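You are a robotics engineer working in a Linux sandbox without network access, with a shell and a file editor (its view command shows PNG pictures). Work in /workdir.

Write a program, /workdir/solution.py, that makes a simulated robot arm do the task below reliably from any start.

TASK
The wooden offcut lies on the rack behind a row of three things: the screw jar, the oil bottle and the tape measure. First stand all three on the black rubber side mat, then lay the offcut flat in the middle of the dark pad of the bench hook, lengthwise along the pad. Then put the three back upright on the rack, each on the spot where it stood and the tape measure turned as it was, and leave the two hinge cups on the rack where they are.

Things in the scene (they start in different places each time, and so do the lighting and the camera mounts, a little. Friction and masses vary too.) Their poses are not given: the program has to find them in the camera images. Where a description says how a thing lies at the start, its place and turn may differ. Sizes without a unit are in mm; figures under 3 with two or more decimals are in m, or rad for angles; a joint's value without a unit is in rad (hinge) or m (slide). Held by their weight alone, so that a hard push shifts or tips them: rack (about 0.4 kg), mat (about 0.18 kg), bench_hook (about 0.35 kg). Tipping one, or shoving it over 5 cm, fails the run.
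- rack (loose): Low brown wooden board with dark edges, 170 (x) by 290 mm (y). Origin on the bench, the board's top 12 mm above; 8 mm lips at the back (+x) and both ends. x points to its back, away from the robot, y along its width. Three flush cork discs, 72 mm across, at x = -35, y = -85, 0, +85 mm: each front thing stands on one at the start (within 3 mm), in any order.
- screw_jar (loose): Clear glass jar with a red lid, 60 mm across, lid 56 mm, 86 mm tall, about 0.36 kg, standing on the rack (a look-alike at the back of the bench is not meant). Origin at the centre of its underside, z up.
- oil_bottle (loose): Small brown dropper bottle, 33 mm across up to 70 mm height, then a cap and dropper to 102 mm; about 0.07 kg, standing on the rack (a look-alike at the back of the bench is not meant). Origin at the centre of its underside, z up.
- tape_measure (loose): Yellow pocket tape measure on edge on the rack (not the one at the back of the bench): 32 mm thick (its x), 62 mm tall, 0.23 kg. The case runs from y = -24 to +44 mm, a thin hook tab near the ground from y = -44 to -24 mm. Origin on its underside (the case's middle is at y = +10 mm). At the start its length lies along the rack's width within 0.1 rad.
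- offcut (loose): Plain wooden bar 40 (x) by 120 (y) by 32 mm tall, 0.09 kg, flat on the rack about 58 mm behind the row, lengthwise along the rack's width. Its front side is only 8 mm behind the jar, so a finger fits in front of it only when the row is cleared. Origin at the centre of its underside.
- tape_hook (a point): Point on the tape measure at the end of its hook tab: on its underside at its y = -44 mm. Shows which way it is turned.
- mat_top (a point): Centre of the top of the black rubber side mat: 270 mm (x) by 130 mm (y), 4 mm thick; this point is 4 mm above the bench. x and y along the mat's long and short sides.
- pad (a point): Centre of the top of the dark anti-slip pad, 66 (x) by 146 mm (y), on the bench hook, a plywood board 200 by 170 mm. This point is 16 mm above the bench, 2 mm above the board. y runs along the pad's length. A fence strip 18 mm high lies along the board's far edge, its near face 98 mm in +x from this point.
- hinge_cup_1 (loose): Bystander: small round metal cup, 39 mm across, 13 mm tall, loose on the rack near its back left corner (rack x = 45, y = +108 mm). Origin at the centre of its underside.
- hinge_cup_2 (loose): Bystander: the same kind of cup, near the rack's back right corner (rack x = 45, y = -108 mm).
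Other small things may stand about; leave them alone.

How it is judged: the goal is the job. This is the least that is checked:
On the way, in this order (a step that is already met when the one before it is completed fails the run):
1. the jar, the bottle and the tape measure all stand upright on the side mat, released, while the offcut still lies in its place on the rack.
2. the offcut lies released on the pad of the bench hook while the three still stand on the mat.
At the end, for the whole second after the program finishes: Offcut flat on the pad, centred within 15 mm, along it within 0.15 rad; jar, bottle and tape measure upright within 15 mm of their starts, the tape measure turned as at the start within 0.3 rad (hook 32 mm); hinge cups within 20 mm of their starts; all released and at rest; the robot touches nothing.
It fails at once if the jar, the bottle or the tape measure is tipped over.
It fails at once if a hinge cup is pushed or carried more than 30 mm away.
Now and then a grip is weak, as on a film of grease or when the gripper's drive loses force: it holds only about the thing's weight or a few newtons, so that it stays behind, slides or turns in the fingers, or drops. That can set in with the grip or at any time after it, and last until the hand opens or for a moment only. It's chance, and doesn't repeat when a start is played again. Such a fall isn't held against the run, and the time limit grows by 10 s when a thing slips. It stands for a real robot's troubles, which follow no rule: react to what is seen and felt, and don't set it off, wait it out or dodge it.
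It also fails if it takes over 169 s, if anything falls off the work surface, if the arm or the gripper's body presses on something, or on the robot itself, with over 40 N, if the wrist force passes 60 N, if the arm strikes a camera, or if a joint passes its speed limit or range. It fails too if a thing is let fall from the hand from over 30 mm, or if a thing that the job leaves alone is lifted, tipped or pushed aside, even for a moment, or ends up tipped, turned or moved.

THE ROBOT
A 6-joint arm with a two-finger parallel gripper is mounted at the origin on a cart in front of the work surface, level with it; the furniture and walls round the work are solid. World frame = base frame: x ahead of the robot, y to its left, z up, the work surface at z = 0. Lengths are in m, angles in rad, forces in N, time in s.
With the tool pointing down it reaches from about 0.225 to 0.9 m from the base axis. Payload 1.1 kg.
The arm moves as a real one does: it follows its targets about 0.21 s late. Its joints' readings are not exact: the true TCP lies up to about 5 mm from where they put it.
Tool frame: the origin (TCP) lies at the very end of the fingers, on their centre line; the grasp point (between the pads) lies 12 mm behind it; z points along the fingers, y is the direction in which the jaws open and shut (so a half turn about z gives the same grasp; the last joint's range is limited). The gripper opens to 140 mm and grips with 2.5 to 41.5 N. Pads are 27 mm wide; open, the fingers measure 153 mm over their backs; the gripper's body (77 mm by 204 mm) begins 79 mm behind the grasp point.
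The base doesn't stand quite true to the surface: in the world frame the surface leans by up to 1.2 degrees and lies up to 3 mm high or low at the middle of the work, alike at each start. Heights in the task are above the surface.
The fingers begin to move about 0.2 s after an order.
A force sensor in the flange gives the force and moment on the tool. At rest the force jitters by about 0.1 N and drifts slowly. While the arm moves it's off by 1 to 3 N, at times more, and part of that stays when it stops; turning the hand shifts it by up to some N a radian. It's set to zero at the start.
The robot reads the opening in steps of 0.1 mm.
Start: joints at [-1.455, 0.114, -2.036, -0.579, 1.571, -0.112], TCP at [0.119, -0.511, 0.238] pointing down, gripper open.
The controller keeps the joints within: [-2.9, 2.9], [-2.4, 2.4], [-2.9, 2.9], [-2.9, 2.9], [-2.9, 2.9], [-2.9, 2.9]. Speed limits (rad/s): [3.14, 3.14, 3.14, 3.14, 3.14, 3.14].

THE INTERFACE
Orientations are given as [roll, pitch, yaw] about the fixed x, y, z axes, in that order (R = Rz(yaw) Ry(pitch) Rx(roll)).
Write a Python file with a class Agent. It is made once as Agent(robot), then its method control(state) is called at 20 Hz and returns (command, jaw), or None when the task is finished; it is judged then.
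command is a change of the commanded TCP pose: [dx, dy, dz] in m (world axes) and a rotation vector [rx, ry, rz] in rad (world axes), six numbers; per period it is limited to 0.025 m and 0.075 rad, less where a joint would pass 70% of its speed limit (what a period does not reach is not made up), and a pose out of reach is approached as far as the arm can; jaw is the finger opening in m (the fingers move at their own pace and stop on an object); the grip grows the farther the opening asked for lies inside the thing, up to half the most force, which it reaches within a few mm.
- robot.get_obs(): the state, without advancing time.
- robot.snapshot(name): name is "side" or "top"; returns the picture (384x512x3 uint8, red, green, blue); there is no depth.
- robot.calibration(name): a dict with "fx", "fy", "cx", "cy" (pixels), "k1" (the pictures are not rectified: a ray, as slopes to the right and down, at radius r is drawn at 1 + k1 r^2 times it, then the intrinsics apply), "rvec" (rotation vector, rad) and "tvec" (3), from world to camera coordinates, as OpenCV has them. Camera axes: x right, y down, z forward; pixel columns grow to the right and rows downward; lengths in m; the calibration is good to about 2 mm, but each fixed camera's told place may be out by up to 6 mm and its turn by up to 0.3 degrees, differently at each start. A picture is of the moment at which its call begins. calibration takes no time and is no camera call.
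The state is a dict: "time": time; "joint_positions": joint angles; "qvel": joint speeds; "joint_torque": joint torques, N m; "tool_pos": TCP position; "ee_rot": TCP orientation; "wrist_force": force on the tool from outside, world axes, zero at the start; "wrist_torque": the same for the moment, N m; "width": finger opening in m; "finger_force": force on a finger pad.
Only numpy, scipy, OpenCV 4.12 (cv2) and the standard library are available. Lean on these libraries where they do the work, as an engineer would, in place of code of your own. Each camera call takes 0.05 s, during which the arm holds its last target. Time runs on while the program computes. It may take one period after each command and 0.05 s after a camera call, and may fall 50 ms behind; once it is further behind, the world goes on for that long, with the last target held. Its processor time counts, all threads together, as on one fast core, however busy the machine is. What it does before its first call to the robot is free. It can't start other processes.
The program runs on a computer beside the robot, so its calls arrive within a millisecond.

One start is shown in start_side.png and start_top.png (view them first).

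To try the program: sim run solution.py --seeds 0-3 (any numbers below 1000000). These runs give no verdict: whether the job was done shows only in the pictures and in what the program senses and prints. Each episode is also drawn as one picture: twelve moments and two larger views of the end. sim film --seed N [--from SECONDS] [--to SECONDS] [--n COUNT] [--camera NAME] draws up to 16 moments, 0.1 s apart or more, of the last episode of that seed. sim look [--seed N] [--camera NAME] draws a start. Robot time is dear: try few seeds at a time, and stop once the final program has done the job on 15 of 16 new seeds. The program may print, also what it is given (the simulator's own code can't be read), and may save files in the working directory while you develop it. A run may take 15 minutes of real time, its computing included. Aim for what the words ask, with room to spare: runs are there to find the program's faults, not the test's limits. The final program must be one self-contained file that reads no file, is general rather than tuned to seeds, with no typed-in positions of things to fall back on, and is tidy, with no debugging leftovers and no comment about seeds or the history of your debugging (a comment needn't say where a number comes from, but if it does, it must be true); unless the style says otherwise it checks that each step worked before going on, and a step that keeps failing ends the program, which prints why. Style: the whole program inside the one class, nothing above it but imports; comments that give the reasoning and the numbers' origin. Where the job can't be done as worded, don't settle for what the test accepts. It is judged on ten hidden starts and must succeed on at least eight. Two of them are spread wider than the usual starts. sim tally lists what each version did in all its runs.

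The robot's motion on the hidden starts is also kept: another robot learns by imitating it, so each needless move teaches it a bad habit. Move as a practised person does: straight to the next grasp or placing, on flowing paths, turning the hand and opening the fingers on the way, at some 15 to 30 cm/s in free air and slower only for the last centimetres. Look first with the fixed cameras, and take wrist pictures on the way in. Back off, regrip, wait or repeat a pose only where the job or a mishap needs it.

View /workdir/start_side.png

View /workdir/start_top.png

```bash
cd /workdir; ls -la; sim --help; sim run --help; sim look --help; sim film --help; nproc; python3 -V
```

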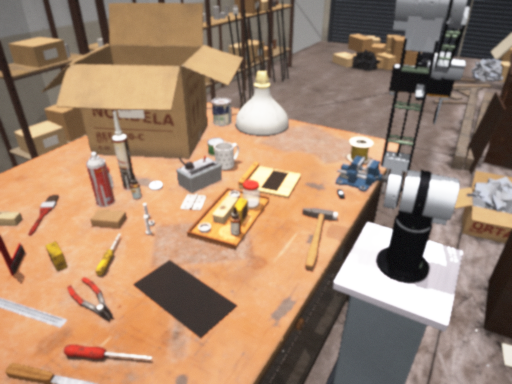

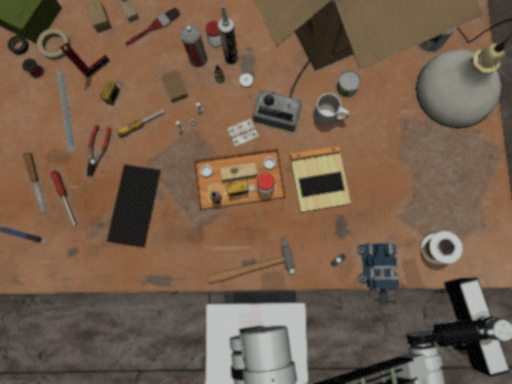

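```text
total 600
drwxr-xr-x  3 agent agent   4096 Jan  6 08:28 .
drwxr-xr-x 23 root  root    4096 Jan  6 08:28 ..
drwxr-xr-x  2 agent agent   4096 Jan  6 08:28 pics
-rw-r--r--  1 agent agent 300617 Jan  1  1970 start_side.png
-rw-r--r--  1 agent agent 298560 Jan  1  1970 start_top.png
usage: sim [-h] {run,look,film,tally} ...

positional arguments:
  {run,look,film,tally}

options:
  -h, --help            show this help message and exit
usage: sim run [-h] [--seeds SEEDS] [--film] program

positional arguments:
  program

options:
  -h, --help     show this help message and exit
  --seeds SEEDS
  --film
usage: sim look [-h] [--seed SEED] [--camera CAMERA]

options:
  -h, --help       show this help message and exit
  --seed SEED
  --camera CAMERA
usage: sim film [-h] [--seed SEED] [--from START] [--to STOP] [--n N]
                [--camera CAMERA]

options:
  -h, --help       show this help message and exit
  --seed SEED
  --from START
  --to STOP
  --n N
  --camera CAMERA
4
Python 3.13.15
```

```bash
cd /workdir; mkdir -p data; cat > grab.py <<'E'
import numpy as np, cv2, pickle, os, time
class Agent:
    def __init__(s, robot):
        s.r=robot
    def control(s, st):
        r=s.r
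        d={'st':st}
        for n in ('top','side'):
            d[n]=[r.snapshot(n) for i in range(3)]; d['c'+n]=r.calibration(n)
        k=len([f for f in os.listdir('/workdir/data') if f.endswith('pkl')])
        pickle.dump(d,open('/workdir/data/%03d.pkl'%k,'wb'))
        print(k, st, d['ctop'], d['cside'])
        return None
E
time sim run grab.py --seeds 0-1; ls data pics; python3 -c "import matplotlib"; pip list 2>/dev/null
```

```text
seed 0: ran (1.6 s)
  peaks (forces smoothed over 0.04 s; joint_speed as a share of its limit): {'wrist_N': 0.02, 'joint_speed': 0.0}
  printed:
    0 {'time': 0.0, 'joint_positions': array([-1.45500282,  0.11381308, -2.03697276, -0.57775528,  1.57080682,
           -0.11201969]), 'qvel': array([ 9.77413407e-04, -7.43893024e-04, -1.43666307e-03, -1.42026885e-05,
           -1.44432629e-03,  3.20596730e-04]), 'joint_torque': array([ -0.0452961 , -14.52354183,  10.28539723,  -2.20053049,
            -0.01778841,   0.01904777]), 'tool_pos': array([ 0.11847468, -0.51065826,  0.23772136]), 'ee_rot': array([-3.14133247e+00,  2.21905367e-03, -1.34298285e+00]), 'wrist_force': array([0., 0., 0.]), 'wrist_torque': array([-8.21015035e-05, -1.15519438e-03,  6.98789097e-04]), 'finger_force': 0.0, 'width': 0.13968} {'fx': 424.1073670220476, 'fy': 424.1073670220476, 'cx': 261.1305424575989, 'cy': 193.73866041955463, 'k1': 0.017123912250858138, 'rvec': array([ 2.12372506, -2.11824812,  0.2030703 ]), 'tvec': array([-0.01377447,  0.51277575,  1.33704098])} {'fx': 385.72940697385553, 'fy': 385.72940697385553, 'cx': 255.35101231289144, 'cy': 196.95423991635866, 'k1': -0.036827228215964215, 'rvec': array([ 0.66178427, -2.46223252,  1.32354851]), 'tvec': array([0.40433279, 0.18647407, 1.11068125])}
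seed 1: ran (1.6 s)
  peaks (forces smoothed over 0.04 s; joint_speed as a share of its limit): {'wrist_N': 0.02, 'joint_speed': 0.0}
  printed:
    1 {'time': 0.0, 'joint_positions': array([-1.45499349,  0.11382162, -2.03698576, -0.57776456,  1.57080945,
           -0.11199503]), 'qvel': array([-1.11329688e-04,  2.35949265e-05, -1.20445293e-03,  5.75527908e-04,
            1.58530590e-03,  1.69434049e-03]), 'joint_torque': array([ -0.03490914, -14.58635173,  10.30910388,  -2.1934172 ,
             0.03514124,   0.04449299]), 'tool_pos': array([ 0.11847963, -0.51065346,  0.2377122 ]), 'ee_rot': array([-3.14132854e+00,  2.23095609e-03, -1.34299818e+00]), 'wrist_force': array([0., 0., 0.]), 'wrist_torque': array([0.01338936, 0.00892573, 0.00504526]), 'finger_force': 0.0, 'width': 0.13968} {'fx': 424.1073670220476, 'fy': 424.1073670220476, 'cx': 261.1305424575989, 'cy': 193.73866041955463, 'k1': 0.017123912250858138, 'rvec': array([ 2.11437869, -2.15499913,  0.18212128]), 'tvec': array([-0.01997259,  0.48114511,  1.34406367])} {'fx': 385.72940697385553, 'fy': 385.72940697385553, 'cx': 255.35101231289144, 'cy': 196.95423991635866, 'k1': -0.036827228215964215, 'rvec': array([ 0.65120529, -2.49256009,  1.31173063]), 'tvec': array([0.40238414, 0.1848023 , 1.13075566])}
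2 run
data:
000.pkl
001.pkl

pics:

real	0m5.907s
user	0m0.026s
sys	0m0.000s
Traceback (most recent call last):
  File "<string>", line 1, in <module>
    import matplotlib
ModuleNotFoundError: No module named 'matplotlib'
```

```bash
cd /workdir; sim run grab.py --seeds 2-39 | grep -c ran; sim tally; cat > v.py <<'E'
import pickle,cv2,numpy as np,sys
def load(k): return pickle.load(open('data/%03d.pkl'%k,'rb'))
def save(n,im): cv2.imwrite('pics/'+n+'.png',np.clip(im,0,255).astype(np.uint8)[:,:,::-1])
if __name__=='__main__':
  for cam in('top','side'):
    for j in range(2):
      ims=[load(k)[cam][0] for k in range(j*12,j*12+12)]
      save('all_%s%d'%(cam,j),np.vstack([np.hstack(ims[i*4:i*4+4]) for i in range(3)]))
  d=load(0)
  print(np.std(d['top'][0].astype(float)-d['top'][1]))
  for n in('top','side'):
    c=d['c'+n];R=cv2.Rodrigues(c['rvec'])[0];print(-R.T@c['tvec'])
E
python3 v.py
```

View /workdir/pics/all_top0.png

View /workdir/pics/all_side0.png

```text
38
version 1, grab.py: 40 runs, on seeds 0-39; peak wrist force 0 N, highest fall 0 mm, largest shift of a thing to be left alone 0 mm
The program as it stands hasn't run.
2.5861201106391287
[ 0.24948777 -0.01309223  1.41010345]
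[-0.08731162  0.91049346  0.77152366]
```

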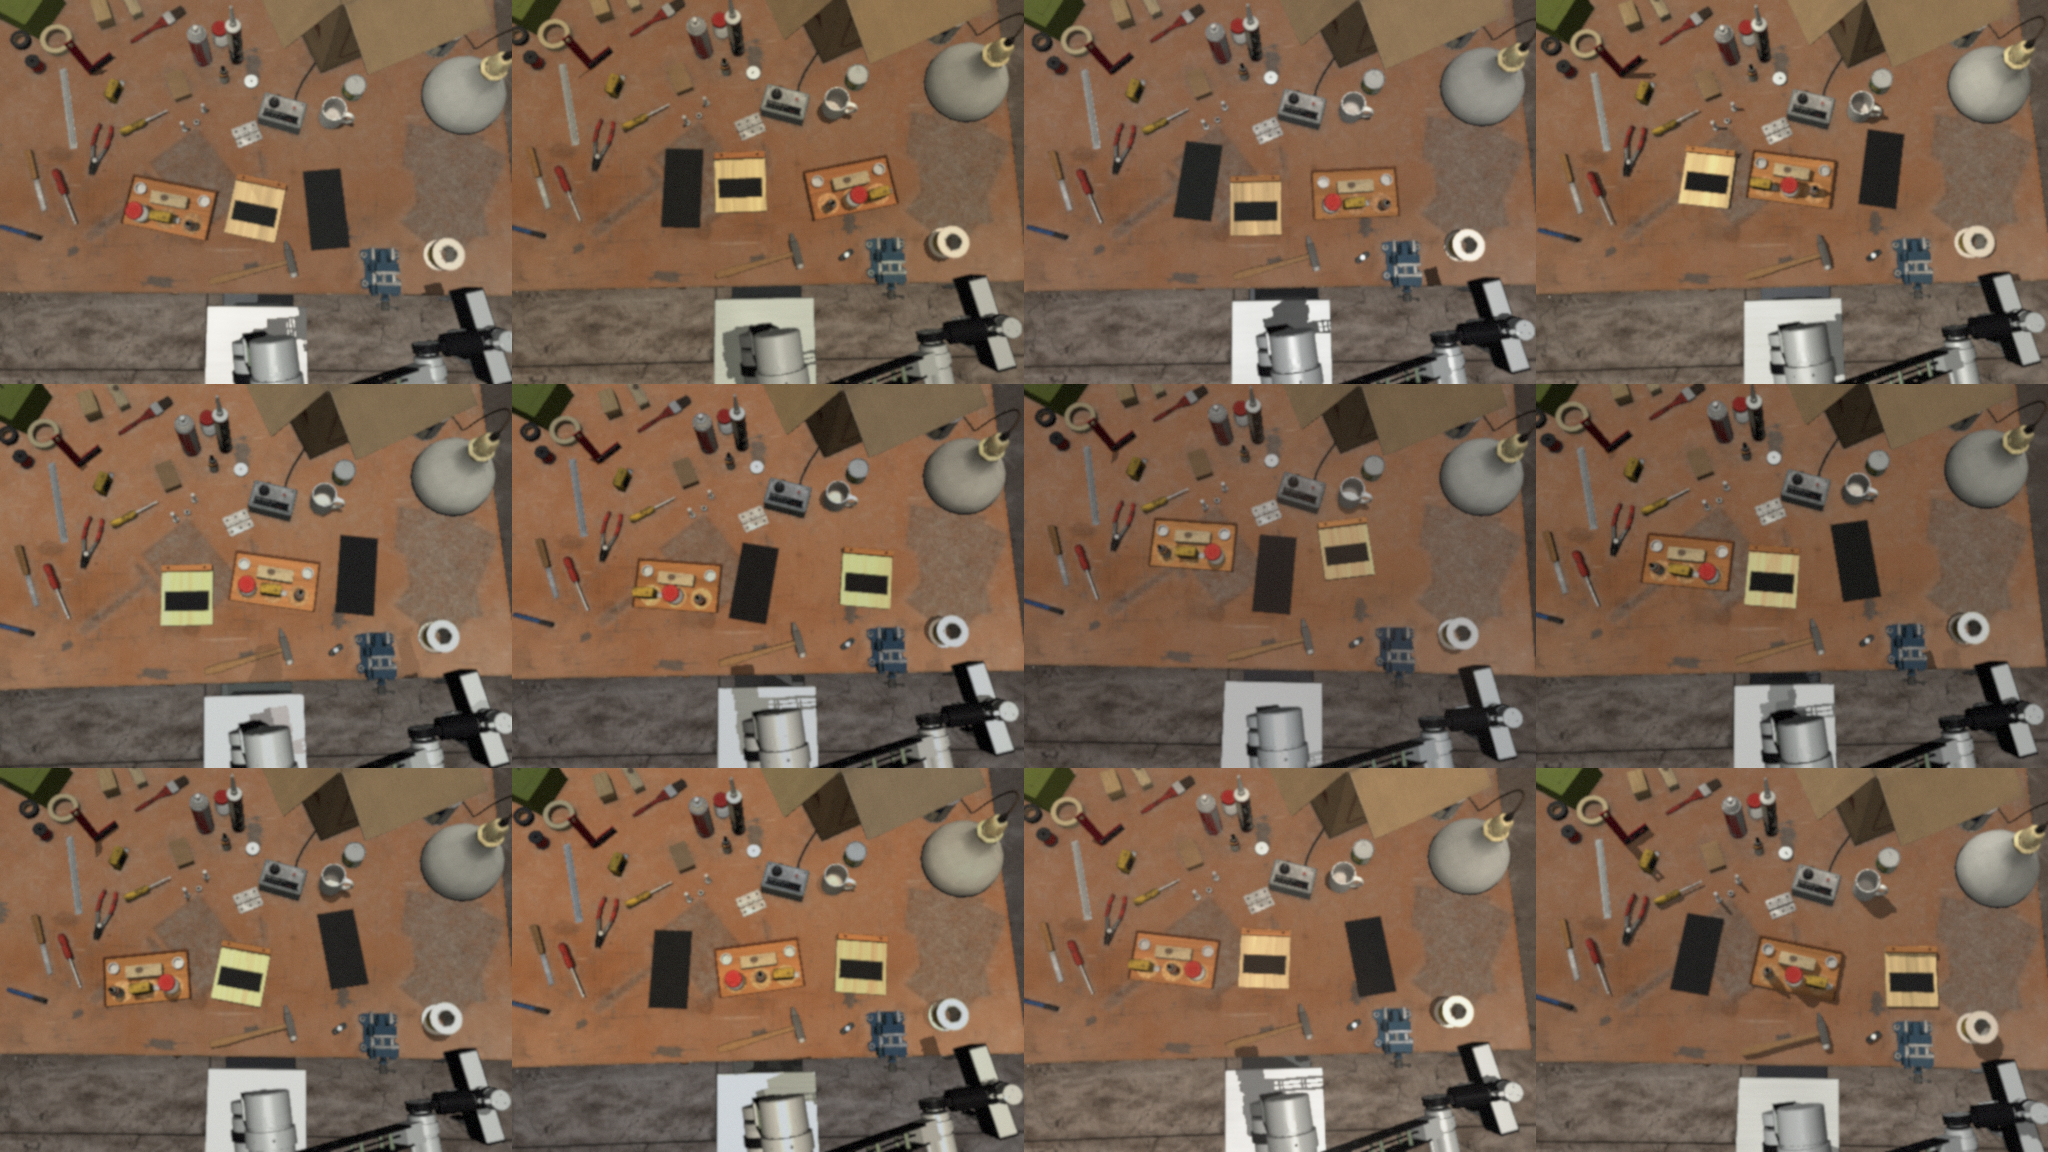

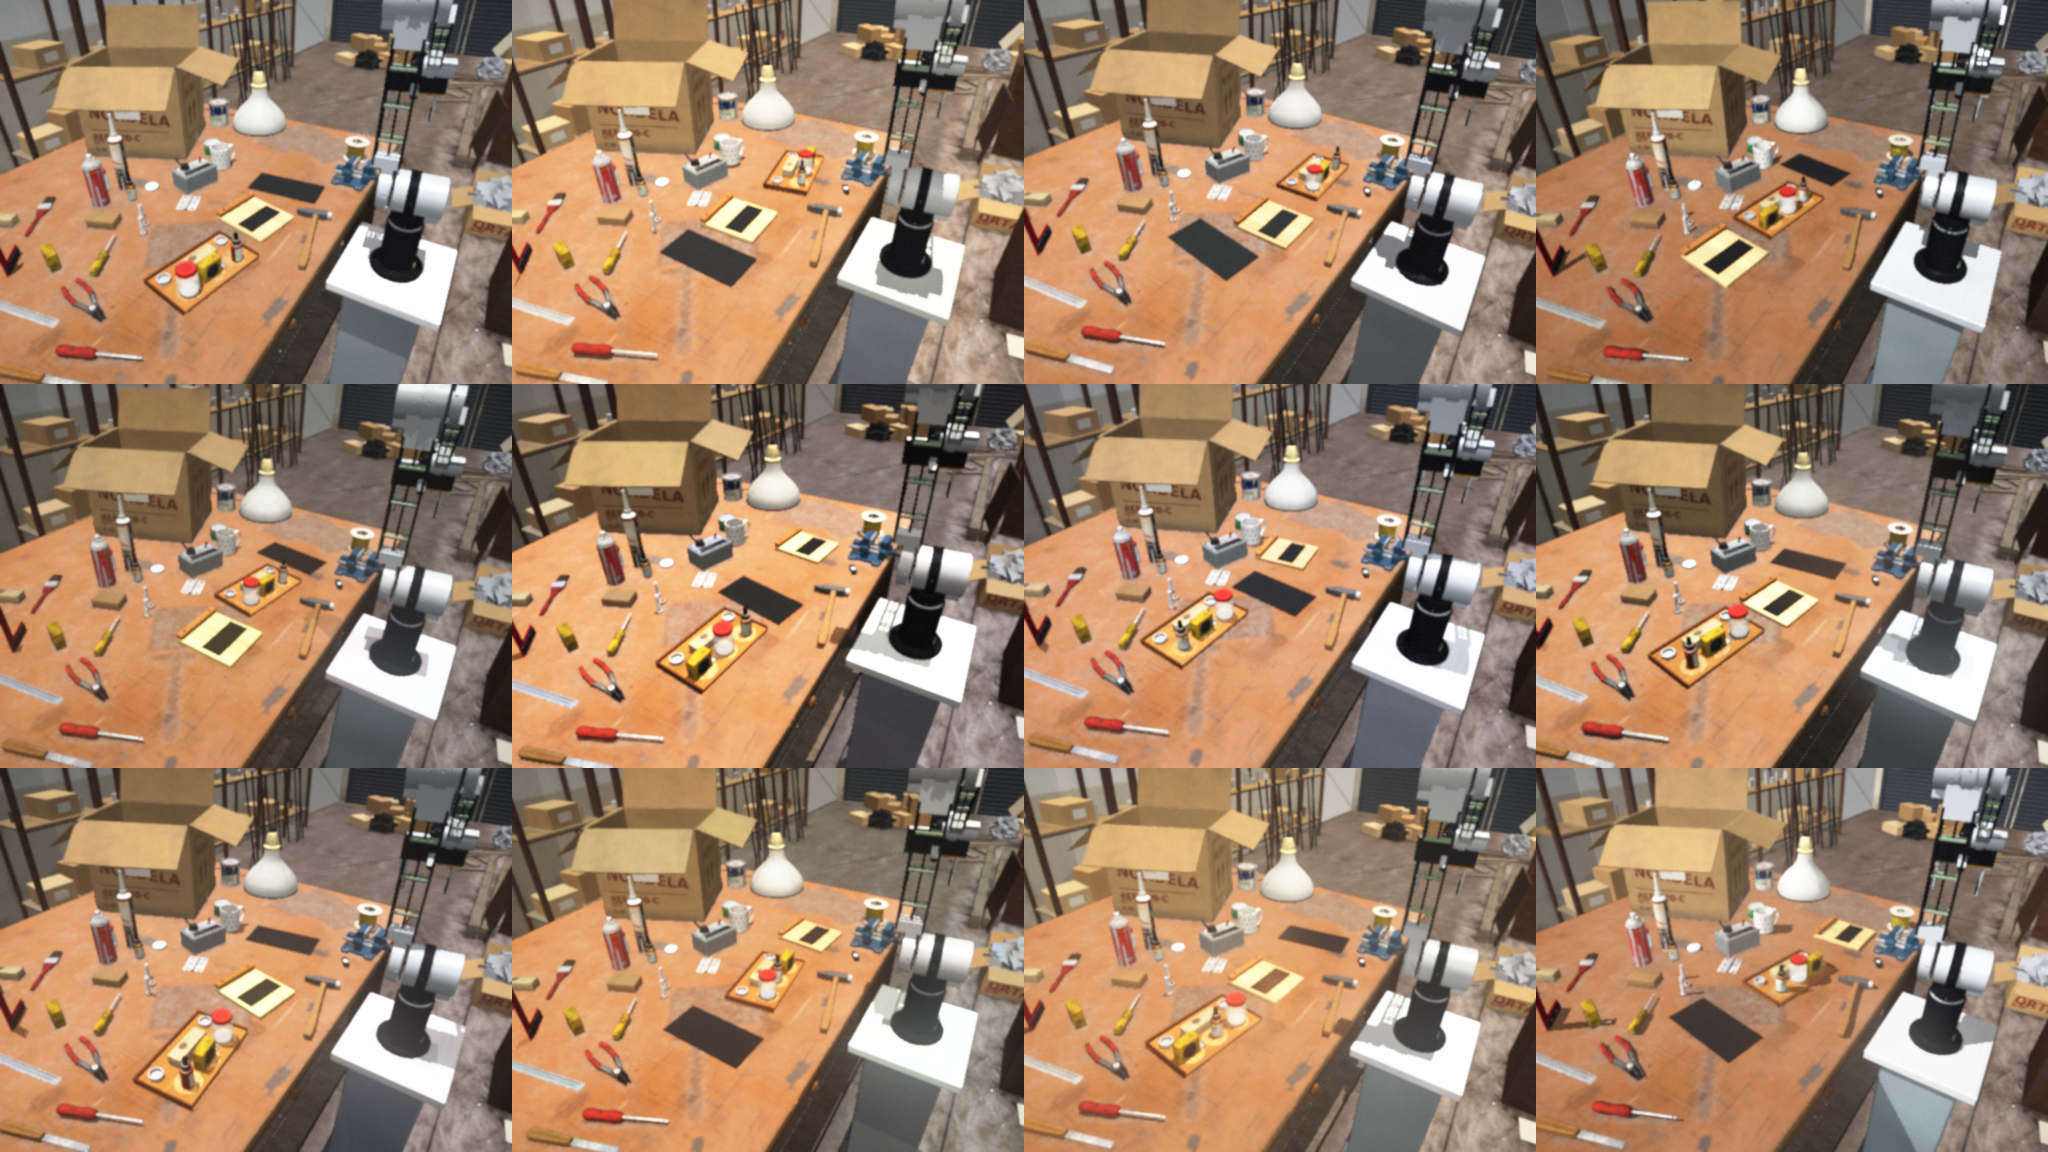

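```bash
cd /workdir; cat >> v.py <<'E'
def proj(c,P):
    K=np.array([[c['fx'],0,c['cx']],[0,c['fy'],c['cy']],[0,0,1]])
    return cv2.projectPoints(np.asarray(P,float).reshape(-1,1,3),c['rvec'],c['tvec'],K,np.array([c['k1'],0,0,0.]))[0].reshape(-1,2)
def ortho(im,c,z,x0=.2,x1=.72,y0=-.65,y1=.65,res=.002):
    xs=np.arange(x1,x0,-res);ys=np.arange(y1,y0,-res)
    X,Y=np.meshgrid(xs,ys,indexing='ij')
    uv=proj(c,np.stack([X,Y,X*0+z],-1)).reshape(*X.shape,2).astype(np.float32)
    return cv2.remap(im,uv,None,cv2.INTER_CUBIC)
E
cat > a.py <<'E'
from v import *
T=[];S=[];O=[]
for k in range(40):
    d=load(k); im=np.mean(d['top'],0).astype(np.float32)
    o=ortho(im,d['ctop'],0.098)
    red=(o[...,0]>2.5*o[...,1])&(o[...,0]>100)
    s=cv2.blur(red.astype(np.float32),(19,19)); i,j=np.unravel_index(s.argmax(),s.shape)
    p=[.72-i*.002,.65-j*.002,.04]
    O.append(ortho(im,d['ctop'],0,res=.0027))
    for n,L in(('top',T),('side',S)):
        u=proj(d['c'+n],[p])[0]
        L.append(cv2.resize(cv2.getRectSubPix(np.mean(d[n],0).astype(np.float32),(130,84),tuple(np.round(u)+.5)),None,fx=5,fy=5,interpolation=cv2.INTER_CUBIC))
for n,L in(('t',T),('s',S)): save('z'+n,np.vstack([np.hstack(L[i*3:i*3+3]) for i in range(3)]))
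save('o',np.vstack([np.hstack(O[i*4:i*4+4]) for i in range(3,10)]))
E
python3 a.py
```

View /workdir/pics/zt.png

View /workdir/pics/zs.png

View /workdir/pics/o.png

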